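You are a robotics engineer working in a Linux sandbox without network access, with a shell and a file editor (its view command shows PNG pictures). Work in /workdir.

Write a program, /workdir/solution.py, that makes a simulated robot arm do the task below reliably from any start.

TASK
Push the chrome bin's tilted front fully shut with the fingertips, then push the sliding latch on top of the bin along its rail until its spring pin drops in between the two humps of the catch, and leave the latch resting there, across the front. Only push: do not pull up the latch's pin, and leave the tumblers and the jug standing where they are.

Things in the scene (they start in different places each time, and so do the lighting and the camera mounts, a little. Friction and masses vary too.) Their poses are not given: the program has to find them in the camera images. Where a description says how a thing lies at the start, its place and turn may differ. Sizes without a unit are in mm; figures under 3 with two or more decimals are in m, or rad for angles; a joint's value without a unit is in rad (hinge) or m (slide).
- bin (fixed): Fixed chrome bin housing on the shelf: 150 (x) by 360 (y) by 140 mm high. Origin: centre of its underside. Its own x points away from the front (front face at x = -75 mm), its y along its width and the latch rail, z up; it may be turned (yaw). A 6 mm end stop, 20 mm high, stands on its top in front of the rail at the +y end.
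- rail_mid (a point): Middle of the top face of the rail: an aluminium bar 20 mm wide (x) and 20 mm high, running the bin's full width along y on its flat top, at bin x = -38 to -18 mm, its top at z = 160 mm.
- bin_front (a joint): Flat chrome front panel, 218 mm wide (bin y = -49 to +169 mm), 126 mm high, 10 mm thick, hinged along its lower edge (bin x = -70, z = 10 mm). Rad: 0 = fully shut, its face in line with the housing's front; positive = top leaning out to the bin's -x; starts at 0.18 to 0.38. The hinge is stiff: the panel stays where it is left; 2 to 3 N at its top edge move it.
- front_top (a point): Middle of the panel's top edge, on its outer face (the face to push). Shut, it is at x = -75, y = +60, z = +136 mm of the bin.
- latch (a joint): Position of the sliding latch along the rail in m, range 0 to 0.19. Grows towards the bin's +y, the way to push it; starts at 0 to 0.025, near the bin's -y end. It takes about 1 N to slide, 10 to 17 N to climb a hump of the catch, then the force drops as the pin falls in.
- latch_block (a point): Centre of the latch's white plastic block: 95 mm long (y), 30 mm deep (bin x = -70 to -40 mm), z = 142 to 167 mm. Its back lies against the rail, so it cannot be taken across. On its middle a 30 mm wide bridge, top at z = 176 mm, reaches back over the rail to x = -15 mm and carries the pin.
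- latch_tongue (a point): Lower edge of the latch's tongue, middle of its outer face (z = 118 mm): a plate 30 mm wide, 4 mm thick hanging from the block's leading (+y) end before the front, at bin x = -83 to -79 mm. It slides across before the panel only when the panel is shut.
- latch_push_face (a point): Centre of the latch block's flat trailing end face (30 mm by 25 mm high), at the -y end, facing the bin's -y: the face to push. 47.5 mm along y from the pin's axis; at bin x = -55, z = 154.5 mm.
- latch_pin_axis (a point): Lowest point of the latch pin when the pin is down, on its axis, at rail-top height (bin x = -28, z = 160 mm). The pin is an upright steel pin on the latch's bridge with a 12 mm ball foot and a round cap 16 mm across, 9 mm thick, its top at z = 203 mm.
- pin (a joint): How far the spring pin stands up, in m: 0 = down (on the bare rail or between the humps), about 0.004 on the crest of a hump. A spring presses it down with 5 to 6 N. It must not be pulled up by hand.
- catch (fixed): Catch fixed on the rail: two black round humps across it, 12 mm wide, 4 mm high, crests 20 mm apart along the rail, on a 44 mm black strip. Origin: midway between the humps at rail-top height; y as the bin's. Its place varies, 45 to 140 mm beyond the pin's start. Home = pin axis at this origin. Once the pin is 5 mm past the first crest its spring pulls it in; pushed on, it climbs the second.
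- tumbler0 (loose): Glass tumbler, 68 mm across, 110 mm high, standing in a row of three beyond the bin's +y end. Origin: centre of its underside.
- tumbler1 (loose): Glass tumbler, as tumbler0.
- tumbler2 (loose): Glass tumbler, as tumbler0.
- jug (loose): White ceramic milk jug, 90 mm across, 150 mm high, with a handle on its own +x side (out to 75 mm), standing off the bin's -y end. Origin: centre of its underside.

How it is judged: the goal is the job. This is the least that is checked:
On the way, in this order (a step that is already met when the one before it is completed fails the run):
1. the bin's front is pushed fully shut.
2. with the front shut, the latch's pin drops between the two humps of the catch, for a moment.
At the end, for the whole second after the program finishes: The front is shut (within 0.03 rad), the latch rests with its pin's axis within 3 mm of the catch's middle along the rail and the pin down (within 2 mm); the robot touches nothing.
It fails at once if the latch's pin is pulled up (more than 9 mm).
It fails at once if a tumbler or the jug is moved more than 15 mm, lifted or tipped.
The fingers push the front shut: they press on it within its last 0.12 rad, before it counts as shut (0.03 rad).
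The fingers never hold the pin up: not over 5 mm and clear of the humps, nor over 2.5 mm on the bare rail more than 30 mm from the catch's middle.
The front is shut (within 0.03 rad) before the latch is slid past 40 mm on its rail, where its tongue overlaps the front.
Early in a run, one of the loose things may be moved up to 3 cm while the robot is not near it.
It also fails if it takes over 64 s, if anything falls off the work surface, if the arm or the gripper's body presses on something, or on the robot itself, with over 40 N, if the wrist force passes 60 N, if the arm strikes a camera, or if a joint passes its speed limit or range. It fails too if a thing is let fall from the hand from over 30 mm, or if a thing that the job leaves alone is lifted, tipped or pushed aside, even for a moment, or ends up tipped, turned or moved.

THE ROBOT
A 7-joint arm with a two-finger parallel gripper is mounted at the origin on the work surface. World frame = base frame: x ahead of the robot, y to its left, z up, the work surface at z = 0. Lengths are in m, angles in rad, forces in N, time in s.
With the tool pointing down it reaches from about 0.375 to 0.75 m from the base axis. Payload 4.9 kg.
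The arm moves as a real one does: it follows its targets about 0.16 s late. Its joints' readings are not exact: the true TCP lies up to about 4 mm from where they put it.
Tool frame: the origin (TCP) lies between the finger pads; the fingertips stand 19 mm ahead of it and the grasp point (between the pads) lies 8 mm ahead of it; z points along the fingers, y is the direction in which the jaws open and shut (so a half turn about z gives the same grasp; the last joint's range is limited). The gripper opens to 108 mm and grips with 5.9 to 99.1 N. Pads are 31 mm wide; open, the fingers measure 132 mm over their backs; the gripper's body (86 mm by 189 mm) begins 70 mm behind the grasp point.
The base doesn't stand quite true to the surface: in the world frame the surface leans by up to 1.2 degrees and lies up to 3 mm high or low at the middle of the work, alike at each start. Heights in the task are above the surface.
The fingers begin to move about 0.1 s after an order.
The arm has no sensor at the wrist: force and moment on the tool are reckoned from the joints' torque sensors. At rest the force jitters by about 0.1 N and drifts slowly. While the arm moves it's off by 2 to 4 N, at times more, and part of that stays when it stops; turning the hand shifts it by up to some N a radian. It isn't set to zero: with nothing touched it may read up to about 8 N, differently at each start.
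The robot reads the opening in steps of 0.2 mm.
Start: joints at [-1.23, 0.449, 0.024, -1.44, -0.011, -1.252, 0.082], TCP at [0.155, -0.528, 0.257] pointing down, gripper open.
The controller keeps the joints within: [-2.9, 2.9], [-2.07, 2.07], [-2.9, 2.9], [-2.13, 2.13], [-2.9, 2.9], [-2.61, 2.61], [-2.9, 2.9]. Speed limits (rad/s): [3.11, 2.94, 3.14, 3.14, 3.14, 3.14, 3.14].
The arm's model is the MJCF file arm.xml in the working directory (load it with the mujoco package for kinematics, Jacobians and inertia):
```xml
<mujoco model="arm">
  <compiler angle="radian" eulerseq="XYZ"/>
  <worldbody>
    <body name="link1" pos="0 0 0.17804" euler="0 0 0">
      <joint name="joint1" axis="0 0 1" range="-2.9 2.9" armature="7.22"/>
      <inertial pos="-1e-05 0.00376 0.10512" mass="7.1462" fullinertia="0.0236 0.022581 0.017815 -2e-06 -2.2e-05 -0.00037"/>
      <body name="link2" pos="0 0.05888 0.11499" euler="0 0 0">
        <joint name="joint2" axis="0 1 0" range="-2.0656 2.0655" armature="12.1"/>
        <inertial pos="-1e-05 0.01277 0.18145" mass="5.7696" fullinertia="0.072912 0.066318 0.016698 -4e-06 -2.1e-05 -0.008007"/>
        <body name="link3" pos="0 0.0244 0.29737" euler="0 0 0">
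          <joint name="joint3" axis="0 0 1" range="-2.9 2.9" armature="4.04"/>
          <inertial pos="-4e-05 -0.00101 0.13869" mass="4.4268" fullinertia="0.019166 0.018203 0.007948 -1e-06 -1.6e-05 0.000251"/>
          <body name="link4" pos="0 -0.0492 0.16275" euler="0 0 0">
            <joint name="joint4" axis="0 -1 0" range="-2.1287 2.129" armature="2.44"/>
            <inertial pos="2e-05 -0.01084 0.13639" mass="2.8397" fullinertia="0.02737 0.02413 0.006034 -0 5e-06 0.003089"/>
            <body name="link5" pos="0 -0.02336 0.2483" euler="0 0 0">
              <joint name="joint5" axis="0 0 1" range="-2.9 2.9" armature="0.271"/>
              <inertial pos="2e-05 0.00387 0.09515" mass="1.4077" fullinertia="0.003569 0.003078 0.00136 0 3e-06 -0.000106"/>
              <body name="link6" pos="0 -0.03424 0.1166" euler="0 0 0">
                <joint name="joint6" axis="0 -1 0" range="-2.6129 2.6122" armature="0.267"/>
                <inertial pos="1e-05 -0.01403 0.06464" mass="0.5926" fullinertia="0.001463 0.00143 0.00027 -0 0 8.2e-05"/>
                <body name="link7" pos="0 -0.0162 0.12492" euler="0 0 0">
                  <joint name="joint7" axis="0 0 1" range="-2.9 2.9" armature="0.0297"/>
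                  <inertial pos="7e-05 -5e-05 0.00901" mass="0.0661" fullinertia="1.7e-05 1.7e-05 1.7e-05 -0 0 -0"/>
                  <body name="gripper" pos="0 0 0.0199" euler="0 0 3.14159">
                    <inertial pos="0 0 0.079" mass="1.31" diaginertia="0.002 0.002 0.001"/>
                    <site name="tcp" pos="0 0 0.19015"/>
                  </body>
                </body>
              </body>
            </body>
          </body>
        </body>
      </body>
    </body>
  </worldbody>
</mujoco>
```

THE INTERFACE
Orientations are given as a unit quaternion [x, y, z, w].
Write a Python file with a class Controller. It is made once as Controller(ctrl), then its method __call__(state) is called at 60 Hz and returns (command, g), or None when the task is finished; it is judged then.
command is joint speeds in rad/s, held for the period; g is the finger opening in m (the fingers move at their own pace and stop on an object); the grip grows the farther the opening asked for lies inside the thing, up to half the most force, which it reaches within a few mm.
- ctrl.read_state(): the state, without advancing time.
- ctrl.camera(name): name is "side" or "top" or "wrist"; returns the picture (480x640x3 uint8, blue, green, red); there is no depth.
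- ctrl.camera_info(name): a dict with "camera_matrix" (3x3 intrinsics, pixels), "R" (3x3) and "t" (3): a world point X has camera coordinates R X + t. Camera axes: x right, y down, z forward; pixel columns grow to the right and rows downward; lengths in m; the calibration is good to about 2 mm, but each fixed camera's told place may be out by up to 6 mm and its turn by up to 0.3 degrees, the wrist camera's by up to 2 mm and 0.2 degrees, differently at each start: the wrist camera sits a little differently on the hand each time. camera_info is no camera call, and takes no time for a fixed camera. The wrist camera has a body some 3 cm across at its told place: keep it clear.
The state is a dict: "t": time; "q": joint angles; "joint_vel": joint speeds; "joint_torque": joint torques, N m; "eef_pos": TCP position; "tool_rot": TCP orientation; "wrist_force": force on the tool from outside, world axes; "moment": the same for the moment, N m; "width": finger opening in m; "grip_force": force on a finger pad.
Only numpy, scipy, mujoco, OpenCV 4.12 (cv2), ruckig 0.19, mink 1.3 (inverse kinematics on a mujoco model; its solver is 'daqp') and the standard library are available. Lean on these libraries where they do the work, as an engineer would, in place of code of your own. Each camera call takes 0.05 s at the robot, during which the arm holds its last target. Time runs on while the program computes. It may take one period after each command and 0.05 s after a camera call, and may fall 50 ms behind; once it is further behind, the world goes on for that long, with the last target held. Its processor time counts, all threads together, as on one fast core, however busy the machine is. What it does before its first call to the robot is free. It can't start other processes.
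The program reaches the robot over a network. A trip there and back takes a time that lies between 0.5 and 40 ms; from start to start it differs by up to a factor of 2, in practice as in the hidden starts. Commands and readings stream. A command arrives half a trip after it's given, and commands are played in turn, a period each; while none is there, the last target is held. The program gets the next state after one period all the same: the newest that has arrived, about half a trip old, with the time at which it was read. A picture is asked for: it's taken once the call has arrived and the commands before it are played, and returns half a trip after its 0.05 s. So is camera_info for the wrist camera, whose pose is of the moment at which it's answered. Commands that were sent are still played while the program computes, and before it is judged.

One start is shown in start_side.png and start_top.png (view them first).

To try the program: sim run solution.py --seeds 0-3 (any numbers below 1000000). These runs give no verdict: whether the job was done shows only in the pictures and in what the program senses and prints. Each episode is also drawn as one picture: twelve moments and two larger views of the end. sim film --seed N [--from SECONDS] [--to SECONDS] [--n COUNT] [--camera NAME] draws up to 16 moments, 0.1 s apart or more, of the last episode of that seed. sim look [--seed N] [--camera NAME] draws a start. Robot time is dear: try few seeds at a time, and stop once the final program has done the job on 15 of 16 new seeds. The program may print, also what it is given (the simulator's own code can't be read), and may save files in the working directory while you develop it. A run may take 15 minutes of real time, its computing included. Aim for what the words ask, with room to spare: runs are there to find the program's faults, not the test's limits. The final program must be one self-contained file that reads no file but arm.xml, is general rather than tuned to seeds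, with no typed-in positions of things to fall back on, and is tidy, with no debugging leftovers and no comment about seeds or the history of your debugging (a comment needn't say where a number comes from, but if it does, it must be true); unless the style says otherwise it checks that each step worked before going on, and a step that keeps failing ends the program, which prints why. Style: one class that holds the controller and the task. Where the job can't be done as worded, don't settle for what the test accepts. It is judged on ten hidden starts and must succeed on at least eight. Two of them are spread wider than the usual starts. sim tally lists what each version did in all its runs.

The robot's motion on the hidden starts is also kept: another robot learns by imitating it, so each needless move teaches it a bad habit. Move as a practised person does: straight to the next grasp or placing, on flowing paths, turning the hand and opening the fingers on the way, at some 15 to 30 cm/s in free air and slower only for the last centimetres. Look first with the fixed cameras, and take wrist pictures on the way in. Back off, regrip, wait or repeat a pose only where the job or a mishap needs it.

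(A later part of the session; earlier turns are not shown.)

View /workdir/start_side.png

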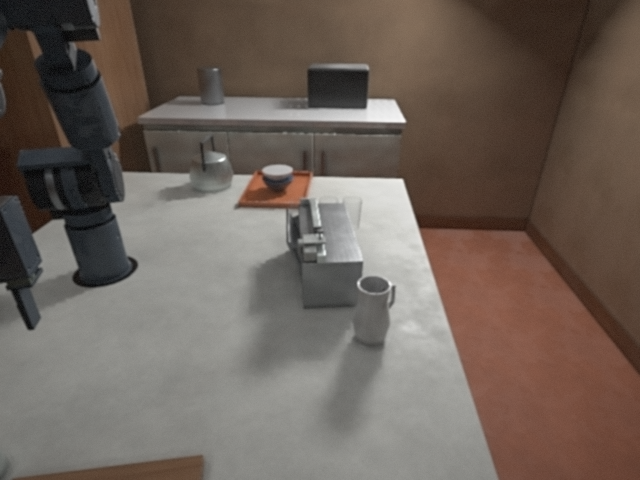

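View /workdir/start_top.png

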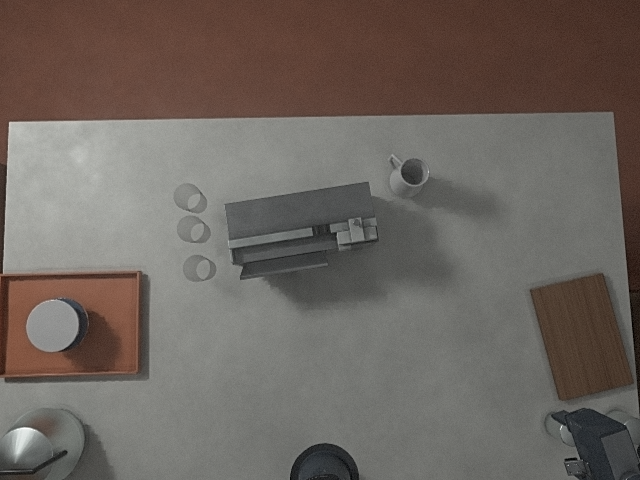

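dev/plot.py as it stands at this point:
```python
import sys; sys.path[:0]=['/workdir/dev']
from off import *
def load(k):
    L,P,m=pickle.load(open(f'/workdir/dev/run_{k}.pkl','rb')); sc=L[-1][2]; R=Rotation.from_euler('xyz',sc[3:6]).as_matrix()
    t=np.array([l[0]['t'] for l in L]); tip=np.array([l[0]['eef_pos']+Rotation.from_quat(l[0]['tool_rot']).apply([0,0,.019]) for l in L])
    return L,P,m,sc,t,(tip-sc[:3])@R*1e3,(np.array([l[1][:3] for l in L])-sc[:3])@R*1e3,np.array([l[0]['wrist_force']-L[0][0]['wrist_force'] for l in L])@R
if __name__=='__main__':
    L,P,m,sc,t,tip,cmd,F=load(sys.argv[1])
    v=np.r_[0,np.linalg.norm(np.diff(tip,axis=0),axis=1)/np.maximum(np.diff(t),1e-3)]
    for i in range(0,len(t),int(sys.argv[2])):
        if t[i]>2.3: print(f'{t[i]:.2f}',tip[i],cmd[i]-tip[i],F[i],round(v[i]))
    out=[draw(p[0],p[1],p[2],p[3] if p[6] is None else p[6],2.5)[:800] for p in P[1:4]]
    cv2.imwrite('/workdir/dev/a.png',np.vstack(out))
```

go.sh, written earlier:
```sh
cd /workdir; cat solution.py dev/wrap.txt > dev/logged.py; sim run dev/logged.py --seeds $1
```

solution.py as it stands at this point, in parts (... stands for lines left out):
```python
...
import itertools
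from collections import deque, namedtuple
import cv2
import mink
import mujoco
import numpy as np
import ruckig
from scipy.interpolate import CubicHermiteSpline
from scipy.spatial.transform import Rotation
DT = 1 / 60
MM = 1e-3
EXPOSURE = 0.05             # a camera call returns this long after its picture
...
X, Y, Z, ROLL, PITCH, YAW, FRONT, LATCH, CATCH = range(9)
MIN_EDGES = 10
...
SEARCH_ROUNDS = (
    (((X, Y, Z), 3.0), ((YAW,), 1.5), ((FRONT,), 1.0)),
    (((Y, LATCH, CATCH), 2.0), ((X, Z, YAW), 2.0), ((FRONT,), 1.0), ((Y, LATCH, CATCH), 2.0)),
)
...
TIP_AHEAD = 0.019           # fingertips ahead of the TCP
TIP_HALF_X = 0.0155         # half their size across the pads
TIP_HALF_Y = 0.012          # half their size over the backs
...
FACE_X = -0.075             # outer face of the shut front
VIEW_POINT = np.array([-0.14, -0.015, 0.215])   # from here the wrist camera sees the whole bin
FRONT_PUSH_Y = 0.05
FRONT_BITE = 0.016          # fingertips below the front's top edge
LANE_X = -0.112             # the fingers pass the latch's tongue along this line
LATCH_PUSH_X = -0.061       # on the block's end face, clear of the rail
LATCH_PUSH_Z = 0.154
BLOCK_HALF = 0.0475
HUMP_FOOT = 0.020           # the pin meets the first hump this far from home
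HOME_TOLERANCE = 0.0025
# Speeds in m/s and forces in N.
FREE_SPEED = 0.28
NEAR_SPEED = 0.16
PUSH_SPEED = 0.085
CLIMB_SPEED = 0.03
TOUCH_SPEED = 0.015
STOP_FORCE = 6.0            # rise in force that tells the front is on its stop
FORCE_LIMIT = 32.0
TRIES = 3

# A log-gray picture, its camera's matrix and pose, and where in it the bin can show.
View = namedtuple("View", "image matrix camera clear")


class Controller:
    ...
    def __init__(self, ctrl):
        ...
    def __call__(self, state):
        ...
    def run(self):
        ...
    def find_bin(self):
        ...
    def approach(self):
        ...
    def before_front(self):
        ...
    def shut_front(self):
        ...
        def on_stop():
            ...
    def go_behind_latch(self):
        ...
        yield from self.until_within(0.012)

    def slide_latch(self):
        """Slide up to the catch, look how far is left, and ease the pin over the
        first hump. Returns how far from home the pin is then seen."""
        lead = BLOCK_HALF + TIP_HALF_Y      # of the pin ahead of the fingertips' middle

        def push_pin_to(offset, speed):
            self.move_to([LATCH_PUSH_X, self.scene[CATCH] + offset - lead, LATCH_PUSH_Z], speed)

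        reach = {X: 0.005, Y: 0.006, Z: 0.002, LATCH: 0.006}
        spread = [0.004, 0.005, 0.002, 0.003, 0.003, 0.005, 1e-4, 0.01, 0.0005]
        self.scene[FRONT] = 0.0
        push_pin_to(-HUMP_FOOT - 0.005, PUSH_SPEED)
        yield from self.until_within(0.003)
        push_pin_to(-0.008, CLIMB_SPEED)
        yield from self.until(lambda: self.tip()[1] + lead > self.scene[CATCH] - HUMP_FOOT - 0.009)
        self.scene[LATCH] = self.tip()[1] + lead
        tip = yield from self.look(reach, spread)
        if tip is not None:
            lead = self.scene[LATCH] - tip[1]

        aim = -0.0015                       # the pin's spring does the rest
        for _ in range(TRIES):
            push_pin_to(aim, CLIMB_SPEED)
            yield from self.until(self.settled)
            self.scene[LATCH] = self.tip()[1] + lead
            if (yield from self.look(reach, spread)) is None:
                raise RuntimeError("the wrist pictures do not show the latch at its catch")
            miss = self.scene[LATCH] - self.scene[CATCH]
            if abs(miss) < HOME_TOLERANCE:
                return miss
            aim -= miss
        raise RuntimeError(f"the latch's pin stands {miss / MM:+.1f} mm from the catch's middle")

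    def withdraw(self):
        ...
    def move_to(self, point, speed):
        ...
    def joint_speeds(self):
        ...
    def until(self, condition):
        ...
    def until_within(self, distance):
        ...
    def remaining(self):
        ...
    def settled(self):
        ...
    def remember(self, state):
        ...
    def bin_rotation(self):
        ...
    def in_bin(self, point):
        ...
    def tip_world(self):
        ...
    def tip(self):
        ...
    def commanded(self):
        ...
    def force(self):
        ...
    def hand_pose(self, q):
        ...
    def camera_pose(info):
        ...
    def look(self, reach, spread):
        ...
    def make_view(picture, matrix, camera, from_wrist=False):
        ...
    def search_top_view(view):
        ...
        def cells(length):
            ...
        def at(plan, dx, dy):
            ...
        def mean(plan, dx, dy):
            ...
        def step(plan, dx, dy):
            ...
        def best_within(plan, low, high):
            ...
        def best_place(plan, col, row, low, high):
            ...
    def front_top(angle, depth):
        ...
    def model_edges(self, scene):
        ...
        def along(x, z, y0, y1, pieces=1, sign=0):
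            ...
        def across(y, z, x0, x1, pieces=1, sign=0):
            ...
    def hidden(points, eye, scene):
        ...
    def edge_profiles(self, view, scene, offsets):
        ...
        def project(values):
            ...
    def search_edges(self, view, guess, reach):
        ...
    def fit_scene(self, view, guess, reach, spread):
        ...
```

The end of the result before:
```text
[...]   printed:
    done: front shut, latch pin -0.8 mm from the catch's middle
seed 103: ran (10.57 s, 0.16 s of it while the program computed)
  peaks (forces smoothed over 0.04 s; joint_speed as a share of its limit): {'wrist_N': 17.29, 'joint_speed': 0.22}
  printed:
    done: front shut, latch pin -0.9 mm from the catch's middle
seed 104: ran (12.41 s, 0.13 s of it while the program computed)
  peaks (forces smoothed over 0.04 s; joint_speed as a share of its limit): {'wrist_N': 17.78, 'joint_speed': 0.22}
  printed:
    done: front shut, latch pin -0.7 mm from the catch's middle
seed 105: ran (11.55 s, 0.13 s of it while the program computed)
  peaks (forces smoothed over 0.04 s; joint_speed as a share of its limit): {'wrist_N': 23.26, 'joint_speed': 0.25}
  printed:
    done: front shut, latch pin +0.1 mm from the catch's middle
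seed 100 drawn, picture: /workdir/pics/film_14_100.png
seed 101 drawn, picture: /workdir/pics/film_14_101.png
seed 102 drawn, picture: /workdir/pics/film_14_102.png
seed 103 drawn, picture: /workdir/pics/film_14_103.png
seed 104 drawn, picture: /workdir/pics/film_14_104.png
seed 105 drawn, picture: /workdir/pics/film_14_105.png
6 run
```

```bash
cd /workdir; sim run solution.py --seeds 106-115 | grep -v drawn | grep -v printed:; sim tally; python - <<'E'
import cv2,numpy as np,glob
w=[];t=[]
for s in range(100,116):
    im=cv2.imread(glob.glob(f'pics/film_*_{s}.png')[0]); a=im[810:980,50:350]; w.append(cv2.putText(cv2.resize(a,None,fx=1.6,fy=1.6,interpolation=cv2.INTER_CUBIC),str(s),(5,20),0,.6,(0,0,255),2))
    t.append(cv2.resize(im[790:1000,730:1090],(480,280),interpolation=cv2.INTER_CUBIC))
for n,x in (('a',w),('b',t)): cv2.imwrite(f'dev/{n}.png',np.vstack([np.hstack(x[i:i+4]) for i in range(0,16,4)]))
E
```

View /workdir/dev/a.png

View /workdir/dev/b.png

```text
seed 106: ran (11.11 s, 0.12 s of it while the program computed)
  peaks (forces smoothed over 0.04 s; joint_speed as a share of its limit): {'wrist_N': 19.83, 'joint_speed': 0.23}
    done: front shut, latch pin -0.7 mm from the catch's middle
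seed 107: ran (10.87 s, 0.15 s of it while the program computed)
  peaks (forces smoothed over 0.04 s; joint_speed as a share of its limit): {'wrist_N': 19.16, 'joint_speed': 0.23}
    done: front shut, latch pin -0.5 mm from the catch's middle
seed 108: ran (10.99 s, 0.12 s of it while the program computed)
  peaks (forces smoothed over 0.04 s; joint_speed as a share of its limit): {'wrist_N': 18.96, 'joint_speed': 0.21}
    done: front shut, latch pin -0.8 mm from the catch's middle
seed 109: ran (11.86 s, 0.12 s of it while the program computed)
  peaks (forces smoothed over 0.04 s; joint_speed as a share of its limit): {'wrist_N': 20.06, 'joint_speed': 0.23}
    done: front shut, latch pin +0.5 mm from the catch's middle
seed 110: ran (12.08 s, 0.13 s of it while the program computed)
  peaks (forces smoothed over 0.04 s; joint_speed as a share of its limit): {'wrist_N': 18.25, 'joint_speed': 0.22}
    done: front shut, latch pin -0.3 mm from the catch's middle
seed 111: ran (10.75 s, 0.15 s of it while the program computed)
  peaks (forces smoothed over 0.04 s; joint_speed as a share of its limit): {'wrist_N': 18.31, 'joint_speed': 0.18}
    done: front shut, latch pin -0.3 mm from the catch's middle
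seed 112: ran (11.22 s, 0.14 s of it while the program computed)
  peaks (forces smoothed over 0.04 s; joint_speed as a share of its limit): {'wrist_N': 26.53, 'joint_speed': 0.26}
    stopped: the fingers are blocked
seed 113: ran (11.9 s, 0.14 s of it while the program computed)
  peaks (forces smoothed over 0.04 s; joint_speed as a share of its limit): {'wrist_N': 20.86, 'joint_speed': 0.24}
    done: front shut, latch pin -0.3 mm from the catch's middle
seed 114: ran (11.71 s, 0.13 s of it while the program computed)
  peaks (forces smoothed over 0.04 s; joint_speed as a share of its limit): {'wrist_N': 17.8, 'joint_speed': 0.21}
    done: front shut, latch pin -0.7 mm from the catch's middle
seed 115: ran (11.08 s, 0.15 s of it while the program computed)
  peaks (forces smoothed over 0.04 s; joint_speed as a share of its limit): {'wrist_N': 17.59, 'joint_speed': 0.2}
    done: front shut, latch pin -0.9 mm from the catch's middle
10 run
version 1, dev/cap.py: 2 runs, on seeds 0-1; peak wrist force 0 N, highest fall 0 mm, largest shift of a thing to be left alone 0 mm
version 2, dev/explore.py: 1 runs, on seeds 13; peak wrist force 3 N, highest fall 0 mm, largest shift of a thing to be left alone 0 mm
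version 3, dev/logged.py: 1 runs, on seeds 13; peak wrist force 18 N, highest fall 0 mm, largest shift of a thing to be left alone 0 mm
version 4, dev/logged.py: 4 runs, on seeds 4-7; peak wrist force 18 N, highest fall 0 mm, largest shift of a thing to be left alone 0 mm
version 5, solution.py as it stands: 16 runs, on seeds 100-115; peak wrist force 26 N, highest fall 0 mm, largest shift of a thing to be left alone 0 mm
```

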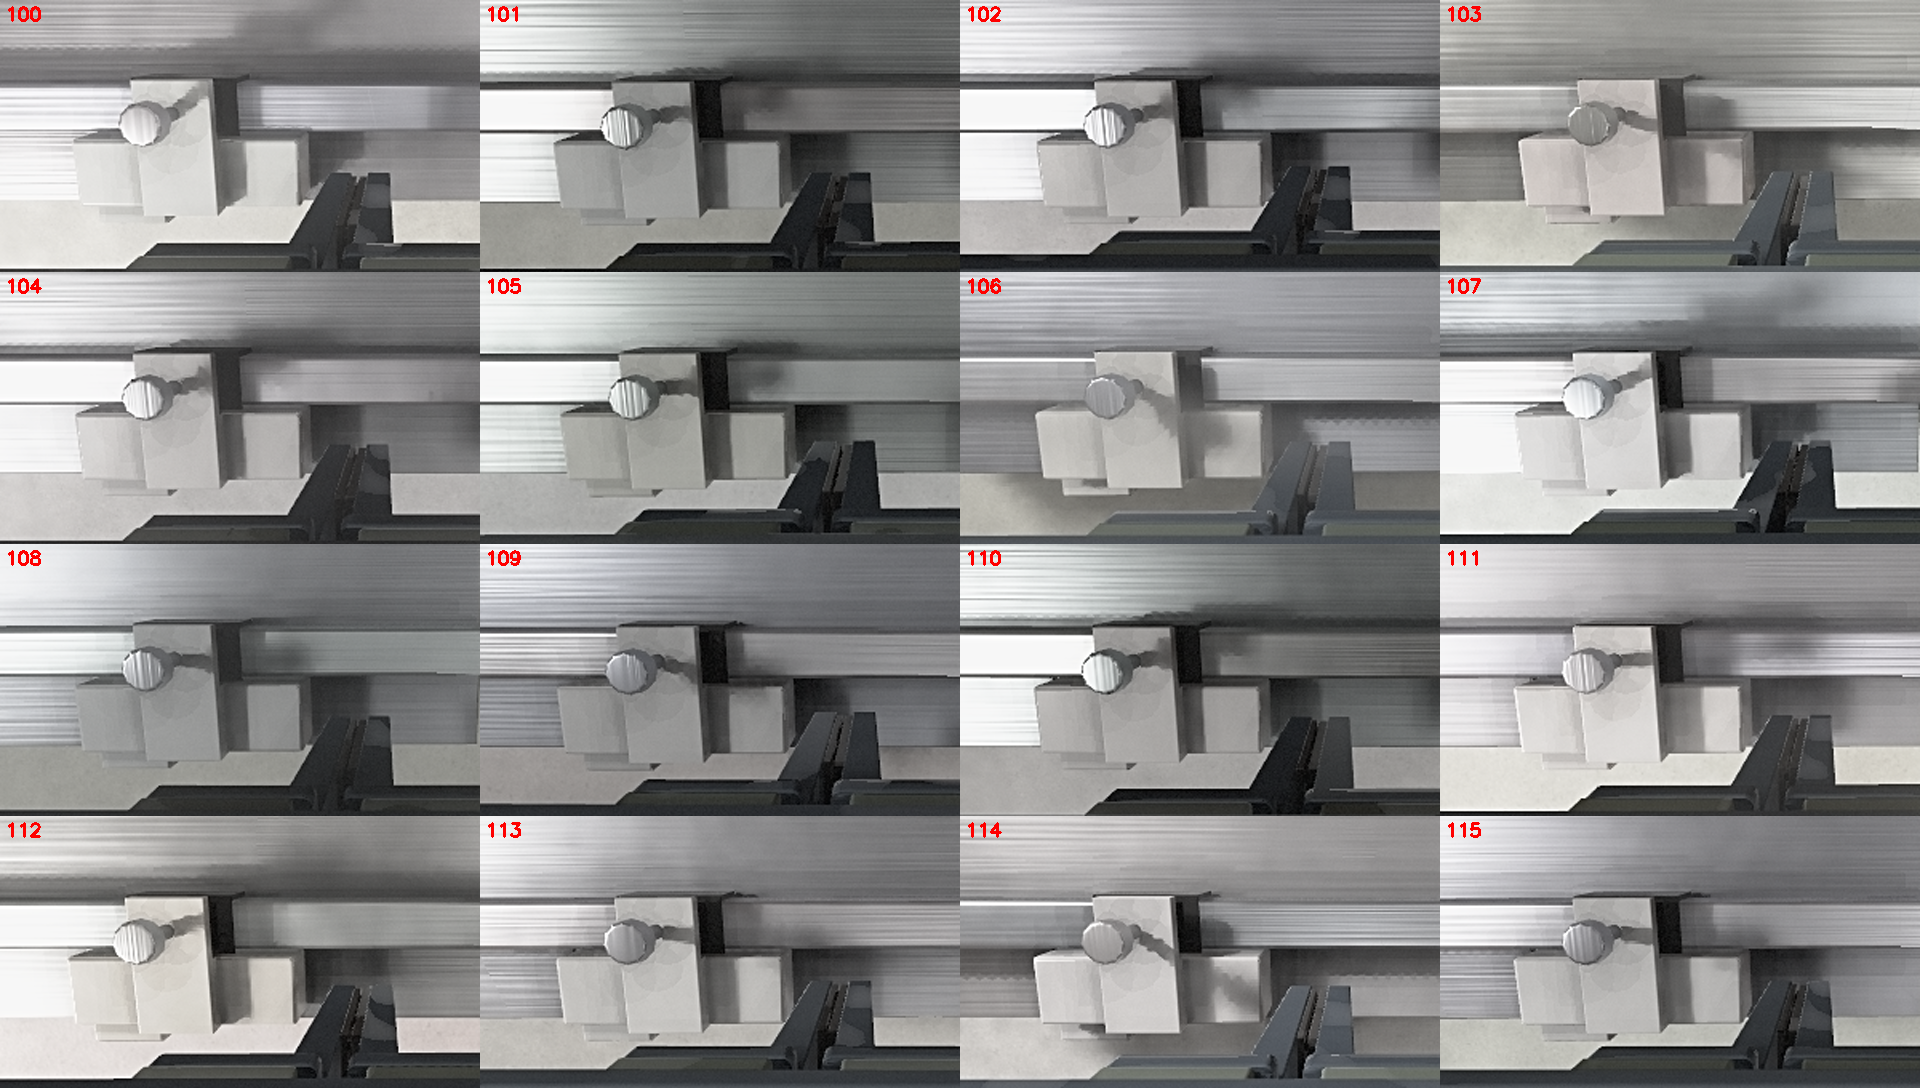

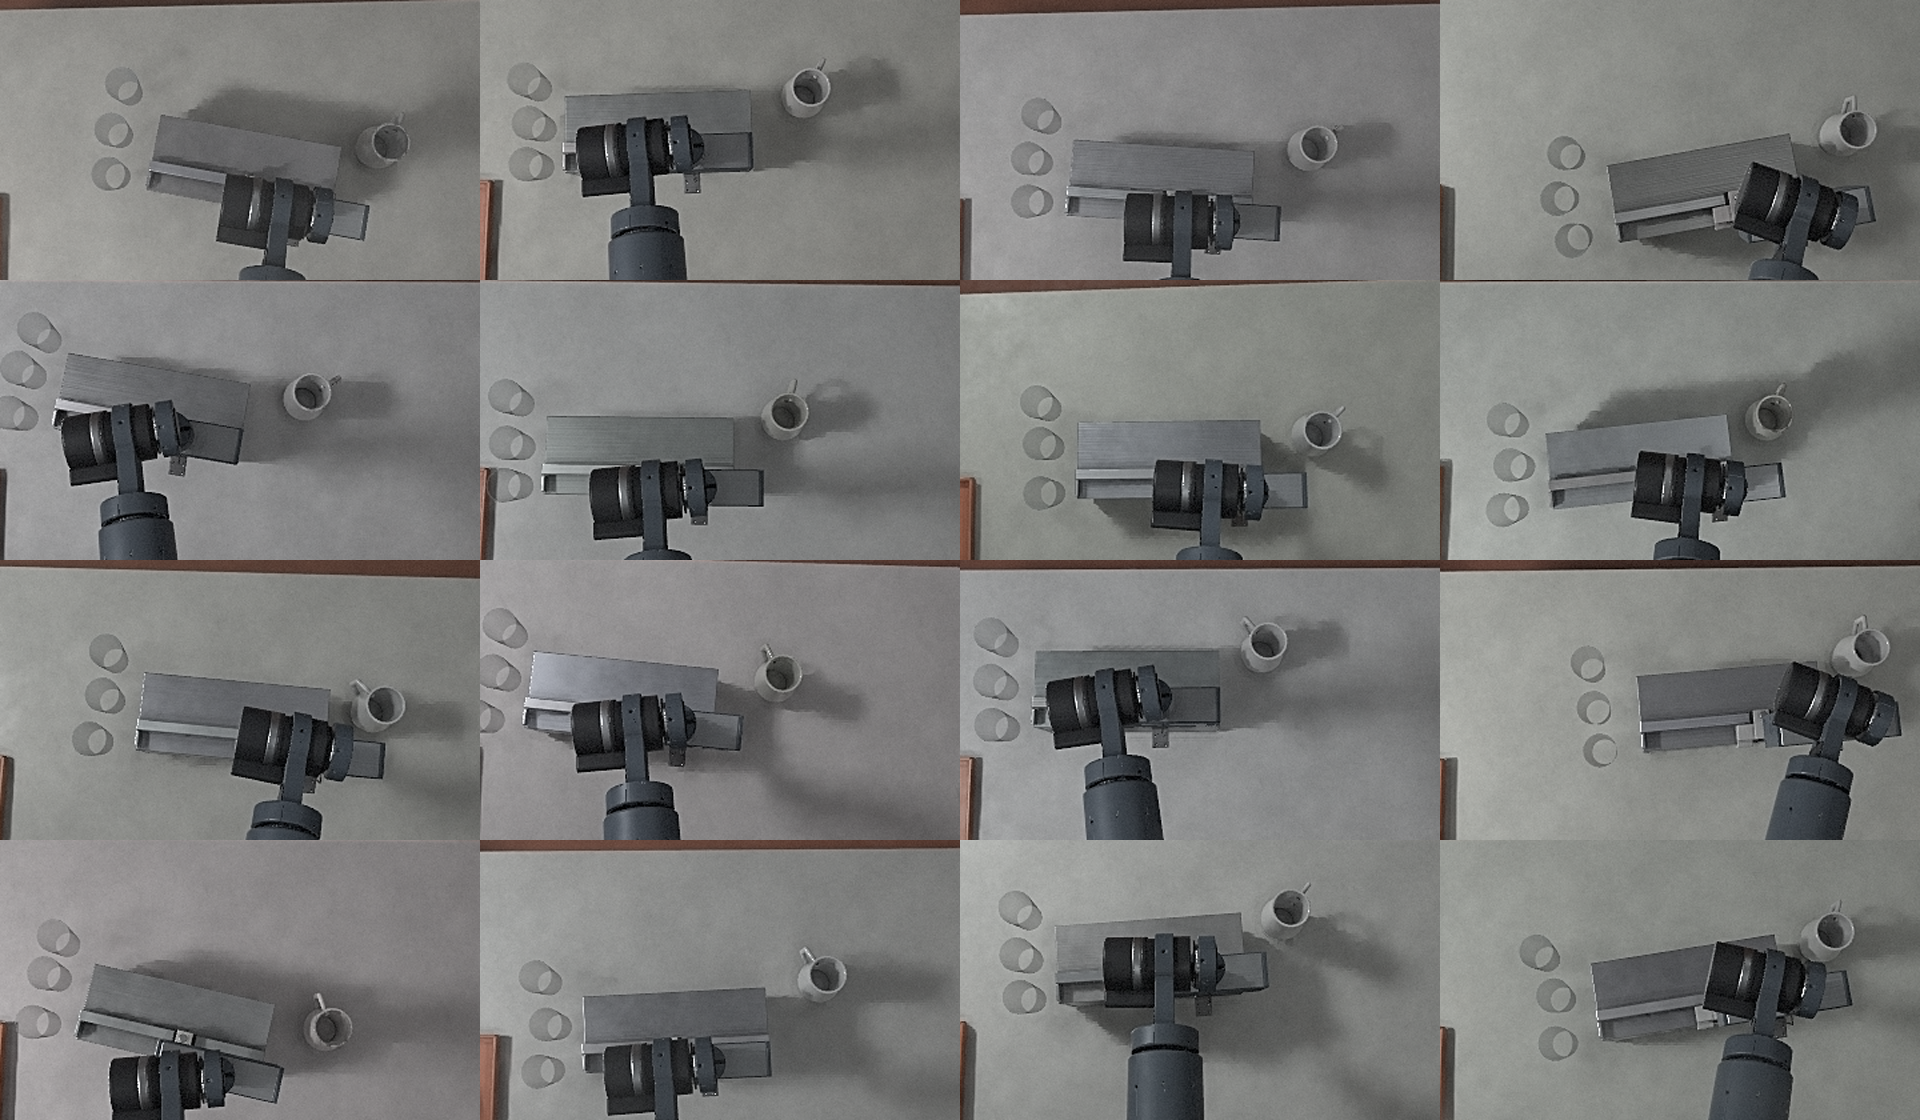

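```bash
cd /workdir; sh dev/go.sh 112 | cut -c1-150; sed -i 's/^    out=\[draw.*//; s/^    cv2.imwrite.*//' dev/plot.py; python dev/plot.py 5 2 | awk '$1>4.3' | awk 'NR<25 || $1>8.3' | head -75
```

```text
seed 112: ran (11.22 s, 0.14 s of it while the program computed)
  peaks (forces smoothed over 0.04 s; joint_speed as a share of its limit): {'wrist_N': 26.53, 'joint_speed': 0.26}
  printed:
    fit t=0.01 [ 556.7  101.2   -0.1    0.     0.1 -211.1  226.6 -129.1  -25.2]  0.028s
    fit t=3.17 [ 558.    91.9    5.3  -10.8    2.1 -205.1  222.8 -126.3  -23.7]  0.032s
    front stop at [-91.5  49.7 120. ] [-8.9 -1.7  5.4]
    fit t=8.49 [ 556.5   91.     2.    -9.8    2.  -205.3    0.   -51.   -24. ]  0.026s
    stopped: the fingers are blocked
    log 5
seed 112 drawn, picture: /workdir/pics/film_25_112.png
1 run
4.31 [-119.    51.8  121.4] [14.5 -0.5  0.9] [ 1.3 -0.9  1. ] 86
4.34 [-116.3   51.7  121.7] [14.3 -0.4  0.9] [-1.1  0.1  2. ] 78
4.38 [-113.8   51.4  121.9] [14.  -0.1  1. ] [-2.5  0.9  4.1] 77
4.41 [-111.1   51.3  122.1] [13.   0.   0.9] [-2.9  0.4  4. ] 84
4.44 [-108.3   51.2  122.3] [11.3  0.1  0.9] [-2.4  0.7  3.8] 83
4.47 [-105.7   51.1  122.5] [9.4 0.2 0.7] [-2.8  0.1  2.7] 79
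4.51 [-103.2   51.   122.6] [7.6 0.3 0.6] [-3.2 -0.3  3.4] 71
4.54 [-101.1   51.   122.7] [6.  0.3 0.5] [-2.7 -0.3  3.2] 60
4.58 [-99.4  51.  122.8] [4.8 0.3 0.5] [-2.2 -0.2  2.6] 47
4.61 [-98.1  51.  122.8] [4.  0.3 0.4] [-1.8 -0.7  2.4] 36
4.64 [-97.2  51.  122.8] [3.6 0.3 0.4] [-2.2 -1.   2.4] 26
4.67 [-96.5  51.  122.8] [3.4 0.3 0.4] [-2.5 -1.2  2. ] 22
4.71 [-95.9  51.  122.9] [3.3 0.3 0.3] [-2.1 -1.4  1.1] 18
4.74 [-95.3  51.  123. ] [3.2 0.3 0.3] [-1.7 -1.5  0. ] 18
4.78 [-94.7  51.  123. ] [3.1 0.3 0.2] [-1.1 -1.5 -0.4] 17
4.81 [-94.2  51.  123.1] [3.1 0.3 0.2] [-1.5 -2.1 -0.8] 15
4.84 [-93.7  51.  123.1] [3.1 0.3 0.1] [-1.7 -2.1 -0.8] 16
4.88 [-93.1  51.  123.1] [3.  0.3 0.1] [-2.  -2.1 -0.8] 16
4.91 [-92.6  51.  123.2] [3.  0.3 0.1] [-1.6 -2.5 -1. ] 18
4.94 [-92.   51.1 123.2] [2.9 0.2 0. ] [-1.6 -3.  -1.4] 17
4.97 [-91.5  51.1 123.3] [ 2.9  0.2 -0. ] [-2.1 -3.1 -1. ] 15
5.01 [-91.   51.1 123.3] [ 2.9  0.2 -0. ] [-2.2 -3.1 -0.8] 14
5.04 [-90.4  51.1 123.3] [ 2.8  0.2 -0. ] [-2.1 -3.  -1. ] 16
5.08 [-90.2  51.  123.3] [ 3.1  0.3 -0. ] [-6.  -1.9  3. ] 3
8.31 [ -59.4 -119.2  157.5] [-0.3 11.5 -0.1] [ 1.1 -2.3  0.2] 82
8.34 [ -59.4 -116.5  157.5] [-0.2  9.7 -0.1] [ 1.7 -3.   0.5] 78
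8.38 [ -59.4 -114.   157.5] [-0.2  8.1 -0. ] [ 1.5 -1.6  0.1] 72
8.41 [ -59.5 -111.8  157.4] [-0.2  6.8 -0. ] [ 1.3 -1.3  0.7] 64
8.51 [ -59.6 -107.3  157.3] [-0.   3.3  0.1] [ 0.9 -0.5  0.5] 43
8.54 [ -59.7 -106.4  157.3] [-0.   3.6 -0. ] [ 0.9 -1.   0.4] 23
8.57 [ -59.7 -105.8  157.3] [-0.1  4.4 -0.3] [ 1.  -1.1  0.7] 16
8.61 [ -59.7 -105.4  157.4] [-0.3  5.6 -0.7] [ 1.4 -1.2  0.5] 14
8.64 [ -59.7 -104.9  157.4] [-0.5  6.9 -1.2] [ 1.6 -1.5  0.9] 17
8.68 [ -59.7 -104.2  157.3] [-0.7  8.  -1.7] [ 1.3 -1.4  1.7] 23
8.71 [ -59.7 -103.3  157.3] [-0.8  9.  -2.1] [ 1.  -1.9  1.7] 29
8.74 [ -59.8 -102.3  157.1] [-0.9  9.8 -2.5] [ 2.4 -9.4  7.9] 28
8.78 [ -59.8 -102.   157.1] [-1.1 11.  -2.8] [  0.2 -15.6  13.7] 8
8.81 [ -59.8 -101.7  157. ] [-1.1 12.1 -3. ] [ -0.  -20.1  19. ] 7
8.84 [ -59.9 -101.5  157. ] [-1.1 12.4 -2.9] [ -0.3 -25.   24.1] 6
8.88 [ -59.9 -100.5  156.8] [-1.1 11.3 -2.8] [  1.3 -13.1  13.5] 41
8.91 [-59.9 -97.8 156.3] [-1.1  8.3 -2.3] [ 1.3 -5.5  5.7] 89
8.94 [-60.2 -94.9 155.6] [-0.8  4.7 -1.6] [ 1.3 -1.6  2.9] 87
8.97 [-60.6 -92.6 155. ] [-0.4  1.2 -1. ] [ 0.8 -0.8  0.9] 68
9.01 [-61.  -90.9 154.5] [-0.  -2.  -0.5] [ 0.3 -0.3  0.1] 47
9.04 [-61.2 -90.  154.2] [ 0.2 -4.8 -0.2] [ 0.6 -0.3 -0.1] 25
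9.07 [-61.2 -89.8 154.1] [ 0.2 -7.   0.2] [ 0.5 -0.7 -0.2] 4
9.11 [-61.  -90.  154.1] [ 0.  -8.8  0.6] [ 1.1 -0.1  0.1] 8
9.14 [-61.  -90.6 153.9] [ -0.  -10.    1.7] [1.  0.3 0.3] 23
9.18 [-61.  -91.8 153.7] [  0.1 -10.4   3.4] [1.  1.1 0.6] 41
9.21 [-61.2 -93.5 153.6] [ 0.2 -9.7  5.6] [0.1 1.3 0.1] 53
9.24 [-61.1 -95.4 153.8] [ 0.1 -8.4  8.3] [ 0.2  0.8 -0.5] 60
9.28 [-61.  -97.5 154.3] [ 0.  -6.6 11. ] [ 0.3  0.9 -0.6] 64
9.31 [-61.2 -99.5 155.3] [ 0.2 -4.6 13.7] [ 0.1  0.6 -0.4] 66
9.34 [ -61.6 -101.3  156.6] [ 0.6 -2.8 16.2] [-0.3 -0.7 -0.5] 69
9.38 [ -61.9 -102.6  158.6] [ 0.9 -1.4 18.1] [-0.8 -1.   0.1] 74
9.41 [ -61.9 -103.6  161.2] [ 0.9 -0.5 19.2] [ 0. -1. -1.] 87
9.44 [ -61.7 -104.2  164.4] [ 0.7  0.1 19.6] [ 0.1 -0.9 -0.6] 100
9.47 [ -61.4 -104.5  167.9] [ 0.4  0.5 19.2] [ 0.5 -0.8 -0.8] 108
9.51 [ -61.2 -104.6  171.7] [ 0.2  0.5 18. ] [ 0.8 -1.5 -0.4] 115
9.54 [ -61.  -104.5  175.5] [-0.   0.4 16. ] [-0.1 -1.1 -0.6] 114
9.57 [ -60.8 -104.3  179.3] [-0.2  0.2 13.6] [-0.6 -1.2 -0.1] 111
9.61 [ -60.7 -104.   182.8] [-0.3 -0.1 10.8] [ 0.3 -0.3 -0.7] 103
9.64 [ -60.6 -103.8  185.9] [-0.4 -0.2  8.1] [ 0.3 -0.5  0.2] 90
9.68 [ -60.5 -103.8  188.4] [-0.5 -0.3  5.6] [ 0.1 -0.7  1.5] 73
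9.71 [ -60.5 -103.7  190.5] [-0.5 -0.4  3.5] [ 0.5 -1.   1.2] 58
9.74 [ -60.5 -103.8  191.9] [-0.5 -0.3  2.1] [ 0.6 -1.2  1.4] 39
9.78 [ -60.6 -103.9  192.9] [-0.4 -0.2  1.1] [ 0.8 -1.5  0.9] 24
9.81 [ -60.7 -103.9  193.4] [-0.3 -0.2  0.6] [ 0.4 -1.3  0.8] 13
9.84 [ -60.8 -104.   193.6] [-0.2 -0.1  0.4] [ 0.1 -1.7  0.5] 6
9.88 [ -60.9 -104.   193.7] [-0.1 -0.1  0.3] [ 0.2 -1.5  0.3] 4
9.91 [ -61.  -104.1  193.8] [ 0.  -0.   0.3] [ 0.1 -1.4  0.3] 4
```

```bash
cd /workdir; python - <<'E'
s=open('solution.py').read()
def rep(a,b):
    global s
    assert s.count(a)==1,a
    s=s.replace(a,b)
rep('''
        def push_pin_to(offset, speed):
            self.move_to([LATCH_PUSH_X, self.scene[CATCH] + offset - lead, LATCH_PUSH_Z], speed)

''','''        x, z = LATCH_PUSH_X, LATCH_PUSH_Z

        def push_pin_to(offset, speed):
            self.move_to([x, self.scene[CATCH] + offset - lead, z], speed)

''')
rep('''            push_pin_to(aim, CLIMB_SPEED)
''','''            x, _, z = self.commanded()      # under load, move only along the rail
            push_pin_to(aim, CLIMB_SPEED)
''')
rep("FORCE_LIMIT = 32.0","FORCE_LIMIT = 35.0")
open('solution.py','w').write(s)
E
sh dev/go.sh 112 | cut -c1-150;  python dev/plot.py 6 2 | awk '$1>8.65 && $1<9.2'
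```

```text
seed 112: ran (11.71 s, 0.14 s of it while the program computed)
  peaks (forces smoothed over 0.04 s; joint_speed as a share of its limit): {'wrist_N': 19.73, 'joint_speed': 0.26}
  printed:
    fit t=0.01 [ 556.7  101.2   -0.1    0.     0.1 -211.1  226.6 -129.1  -25.2]  0.024s
    fit t=3.17 [ 558.    91.9    5.3  -10.8    2.1 -205.1  222.8 -126.3  -23.7]  0.038s
    front stop at [-91.5  49.7 120. ] [-8.9 -1.7  5.4]
    fit t=8.49 [ 556.5   91.     2.    -9.8    2.  -205.3    0.   -51.   -24. ]  0.022s
    fit t=9.32 [ 556.8   90.1    1.8   -8.7    2.1 -205.6    0.   -24.2  -24.1]  0.027s
    done: front shut, latch pin -0.1 mm from the catch's middle
    log 6
seed 112 drawn, picture: /workdir/pics/film_26_112.png
1 run
8.68 [ -60.1 -103.2  157.7] [0.  8.6 0. ] [ 1.4 -1.5  0.2] 24
8.71 [ -60.1 -102.2  157.7] [-0.   9.6 -0. ] [ 0.8 -2.   0.1] 31
8.74 [ -60.2 -101.2  157.7] [ 0.  10.2 -0. ] [  2.  -10.7   1. ] 28
8.78 [ -60.2 -100.8  157.8] [ 0.1 11.2 -0.1] [  2.6 -16.3   0.2] 9
8.81 [ -60.3 -100.6  157.8] [ 0.1 12.  -0.1] [  3.  -21.3   0.7] 8
8.84 [-60.2 -99.9 157.8] [ 0.1 12.4 -0.1] [  1.8 -17.4   2.1] 31
8.88 [-60.2 -98.1 157.8] [ 0.  11.6 -0.1] [ 0.8 -8.4  2.8] 60
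8.91 [-60.1 -95.5 157.8] [-0.   9.9 -0.1] [ 2.  -4.   2.6] 82
8.94 [-60.1 -92.9 157.8] [-0.1  8.3 -0.1] [ 1.7 -1.7  1.7] 73
8.97 [-60.1 -90.7 157.8] [-0.1  6.8 -0.1] [ 1.  -1.5  1.1] 63
9.01 [-60.1 -88.9 157.8] [ 0.   5.3 -0.1] [ 0.3 -0.8  0.1] 54
9.04 [-60.2 -87.3 157.7] [ 0.1  3.8 -0. ] [ 0.6 -0.8 -0.2] 45
9.07 [-60.2 -86.1 157.7] [0.1 2.7 0. ] [ 0.3 -1.1 -0.5] 34
9.11 [-60.2 -85.1 157.7] [0.1 1.7 0. ] [ 1.  -0.7 -0.4] 28
9.14 [-60.2 -84.4 157.6] [0.1 0.9 0. ] [ 1.  -0.6  0. ] 21
9.18 [-60.2 -83.8 157.6] [0.1 0.4 0.1] [ 1.4 -2.1  0.7] 13
```

```bash
cd /workdir; sim run solution.py --seeds 200-207 | grep -v drawn | grep -v printed: | paste - - - | sed 's/peaks (.*limit)://'
```

```text
seed 200: ran (11.39 s, 0.12 s of it while the program computed)	   {'wrist_N': 18.32, 'joint_speed': 0.21}	    done: front shut, latch pin +0.0 mm from the catch's middle
seed 201: ran (11.01 s, 0.15 s of it while the program computed)	   {'wrist_N': 16.04, 'joint_speed': 0.19}	    done: front shut, latch pin -0.2 mm from the catch's middle
seed 202: ran (11.07 s, 0.16 s of it while the program computed)	   {'wrist_N': 20.12, 'joint_speed': 0.23}	    done: front shut, latch pin -0.0 mm from the catch's middle
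seed 203: ran (11.82 s, 0.13 s of it while the program computed)	   {'wrist_N': 18.09, 'joint_speed': 0.2}	    done: front shut, latch pin -0.1 mm from the catch's middle
seed 204: ran (11.41 s, 0.14 s of it while the program computed)	   {'wrist_N': 17.32, 'joint_speed': 0.21}	    done: front shut, latch pin -0.4 mm from the catch's middle
seed 205: ran (10.47 s, 0.15 s of it while the program computed)	   {'wrist_N': 17.01, 'joint_speed': 0.2}	    done: front shut, latch pin -0.9 mm from the catch's middle
seed 206: ran (10.98 s, 0.11 s of it while the program computed)	   {'wrist_N': 17.47, 'joint_speed': 0.2}	    done: front shut, latch pin -1.0 mm from the catch's middle
seed 207: ran (11.67 s, 0.11 s of it while the program computed)	   {'wrist_N': 19.03, 'joint_speed': 0.22}	    done: front shut, latch pin -0.9 mm from the catch's middle
8 run
```

```bash
cd /workdir; sim run solution.py --seeds 208-215 | grep -v drawn | grep -v printed: | paste - - - | sed 's/peaks (.*limit)://'; sim tally | tail -2; python - <<'E'
import cv2,numpy as np,glob
w=[]
for s in range(200,216):
    im=cv2.imread(glob.glob(f'pics/film_*_{s}.png')[0]); a=im[810:980,50:350]; w.append(cv2.putText(cv2.resize(a,None,fx=1.6,fy=1.6,interpolation=cv2.INTER_CUBIC),str(s),(5,20),0,.6,(0,0,255),2))
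cv2.imwrite('dev/a.png',np.vstack([np.hstack(w[i:i+4]) for i in range(0,16,4)]))
E
grep -n -i "seed\|quality\|debug" solution.py; wc -l solution.py
```

View /workdir/dev/a.png

```text
seed 208: ran (11.89 s, 0.12 s of it while the program computed)	   {'wrist_N': 19.19, 'joint_speed': 0.22}	    done: front shut, latch pin -0.6 mm from the catch's middle
seed 209: ran (11.96 s, 0.13 s of it while the program computed)	   {'wrist_N': 18.44, 'joint_speed': 0.22}	    done: front shut, latch pin -0.8 mm from the catch's middle
seed 210: ran (11.2 s, 0.14 s of it while the program computed)	   {'wrist_N': 16.41, 'joint_speed': 0.19}	    done: front shut, latch pin +0.0 mm from the catch's middle
seed 211: ran (12.16 s, 0.15 s of it while the program computed)	   {'wrist_N': 15.94, 'joint_speed': 0.21}	    done: front shut, latch pin +1.3 mm from the catch's middle
seed 212: ran (11.09 s, 0.12 s of it while the program computed)	   {'wrist_N': 20.01, 'joint_speed': 0.24}	    done: front shut, latch pin +0.3 mm from the catch's middle
seed 213: ran (11.85 s, 0.12 s of it while the program computed)	   {'wrist_N': 21.5, 'joint_speed': 0.23}	    done: front shut, latch pin -0.4 mm from the catch's middle
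seed 214: ran (11.92 s, 0.13 s of it while the program computed)	   {'wrist_N': 16.63, 'joint_speed': 0.21}	    done: front shut, latch pin -0.1 mm from the catch's middle
seed 215: ran (10.85 s, 0.13 s of it while the program computed)	   {'wrist_N': 18.98, 'joint_speed': 0.19}	    done: front shut, latch pin -0.8 mm from the catch's middle
8 run		
version 7, dev/logged.py: 1 runs, on seeds 112; peak wrist force 20 N, highest fall 0 mm, largest shift of a thing to be left alone 0 mm
version 8, solution.py as it stands: 16 runs, on seeds 200-215; peak wrist force 22 N, highest fall 0 mm, largest shift of a thing to be left alone 0 mm
536 solution.py
```

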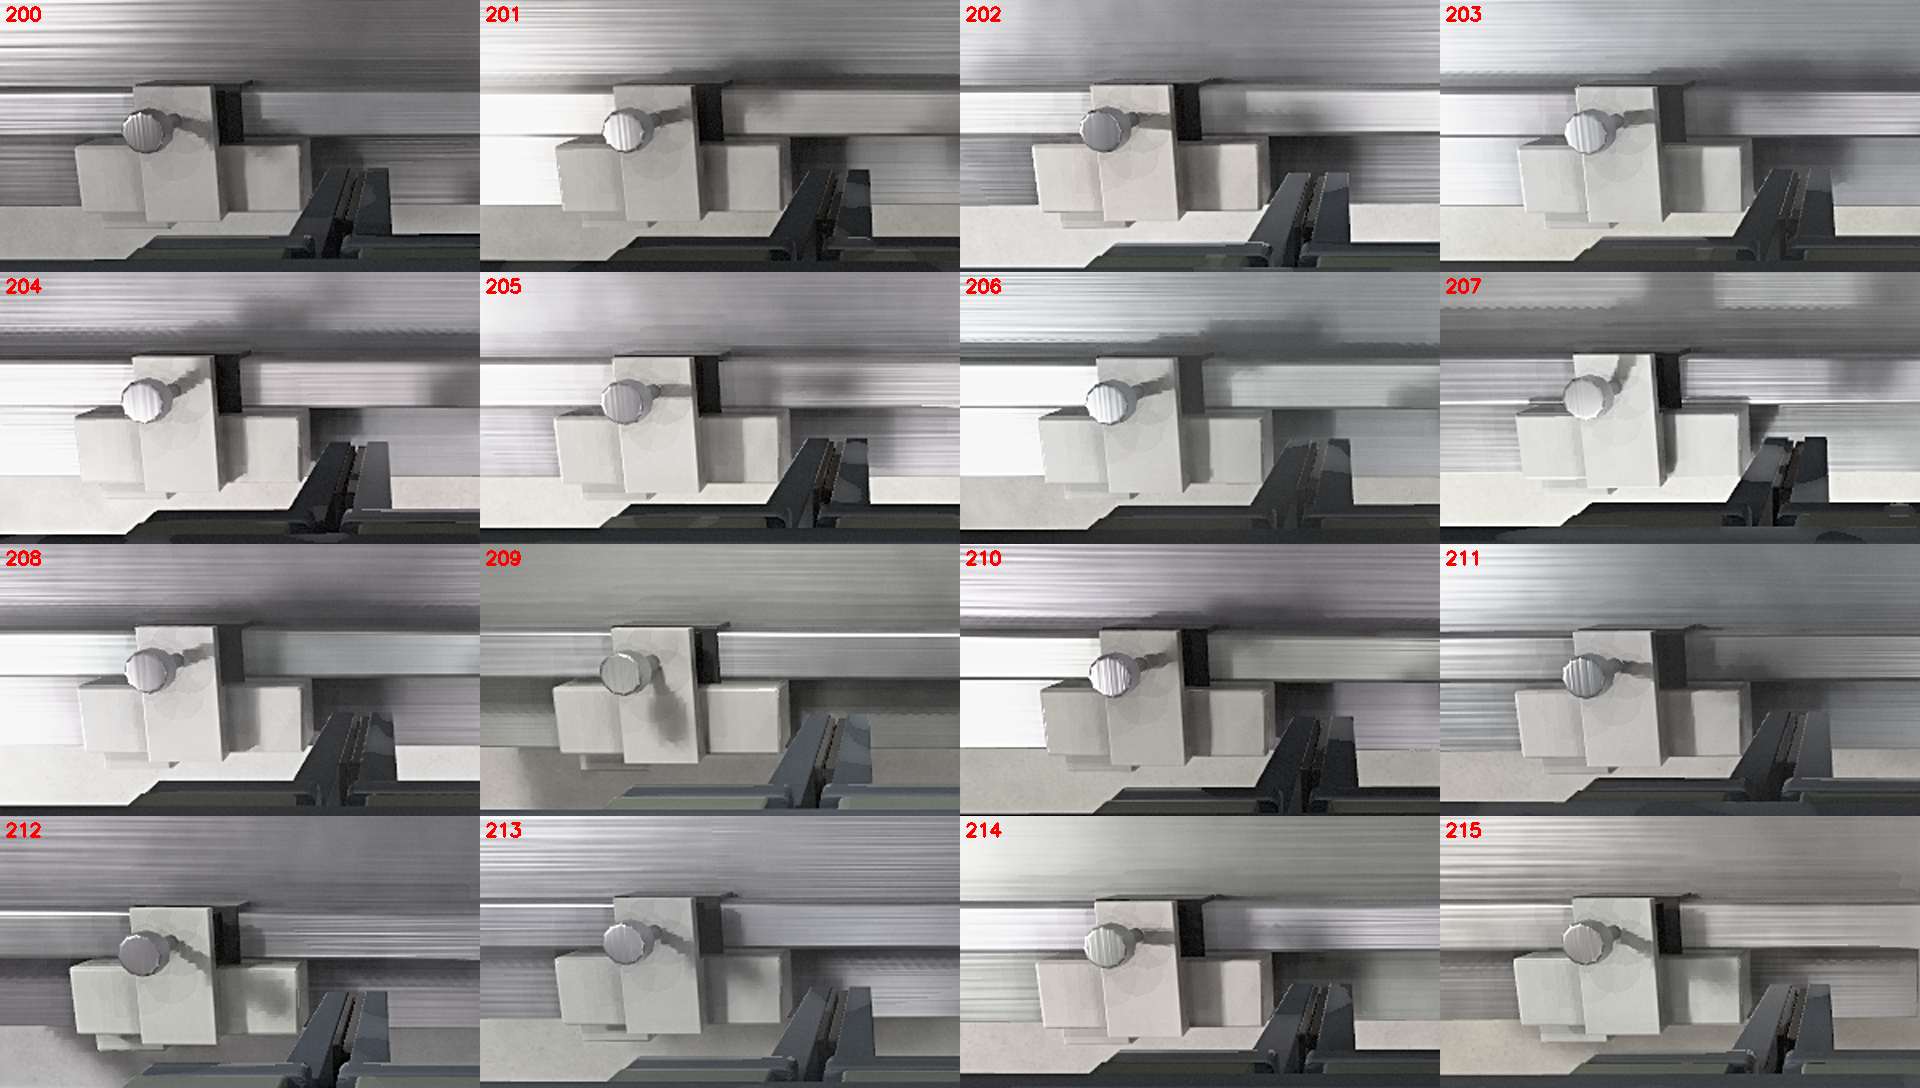

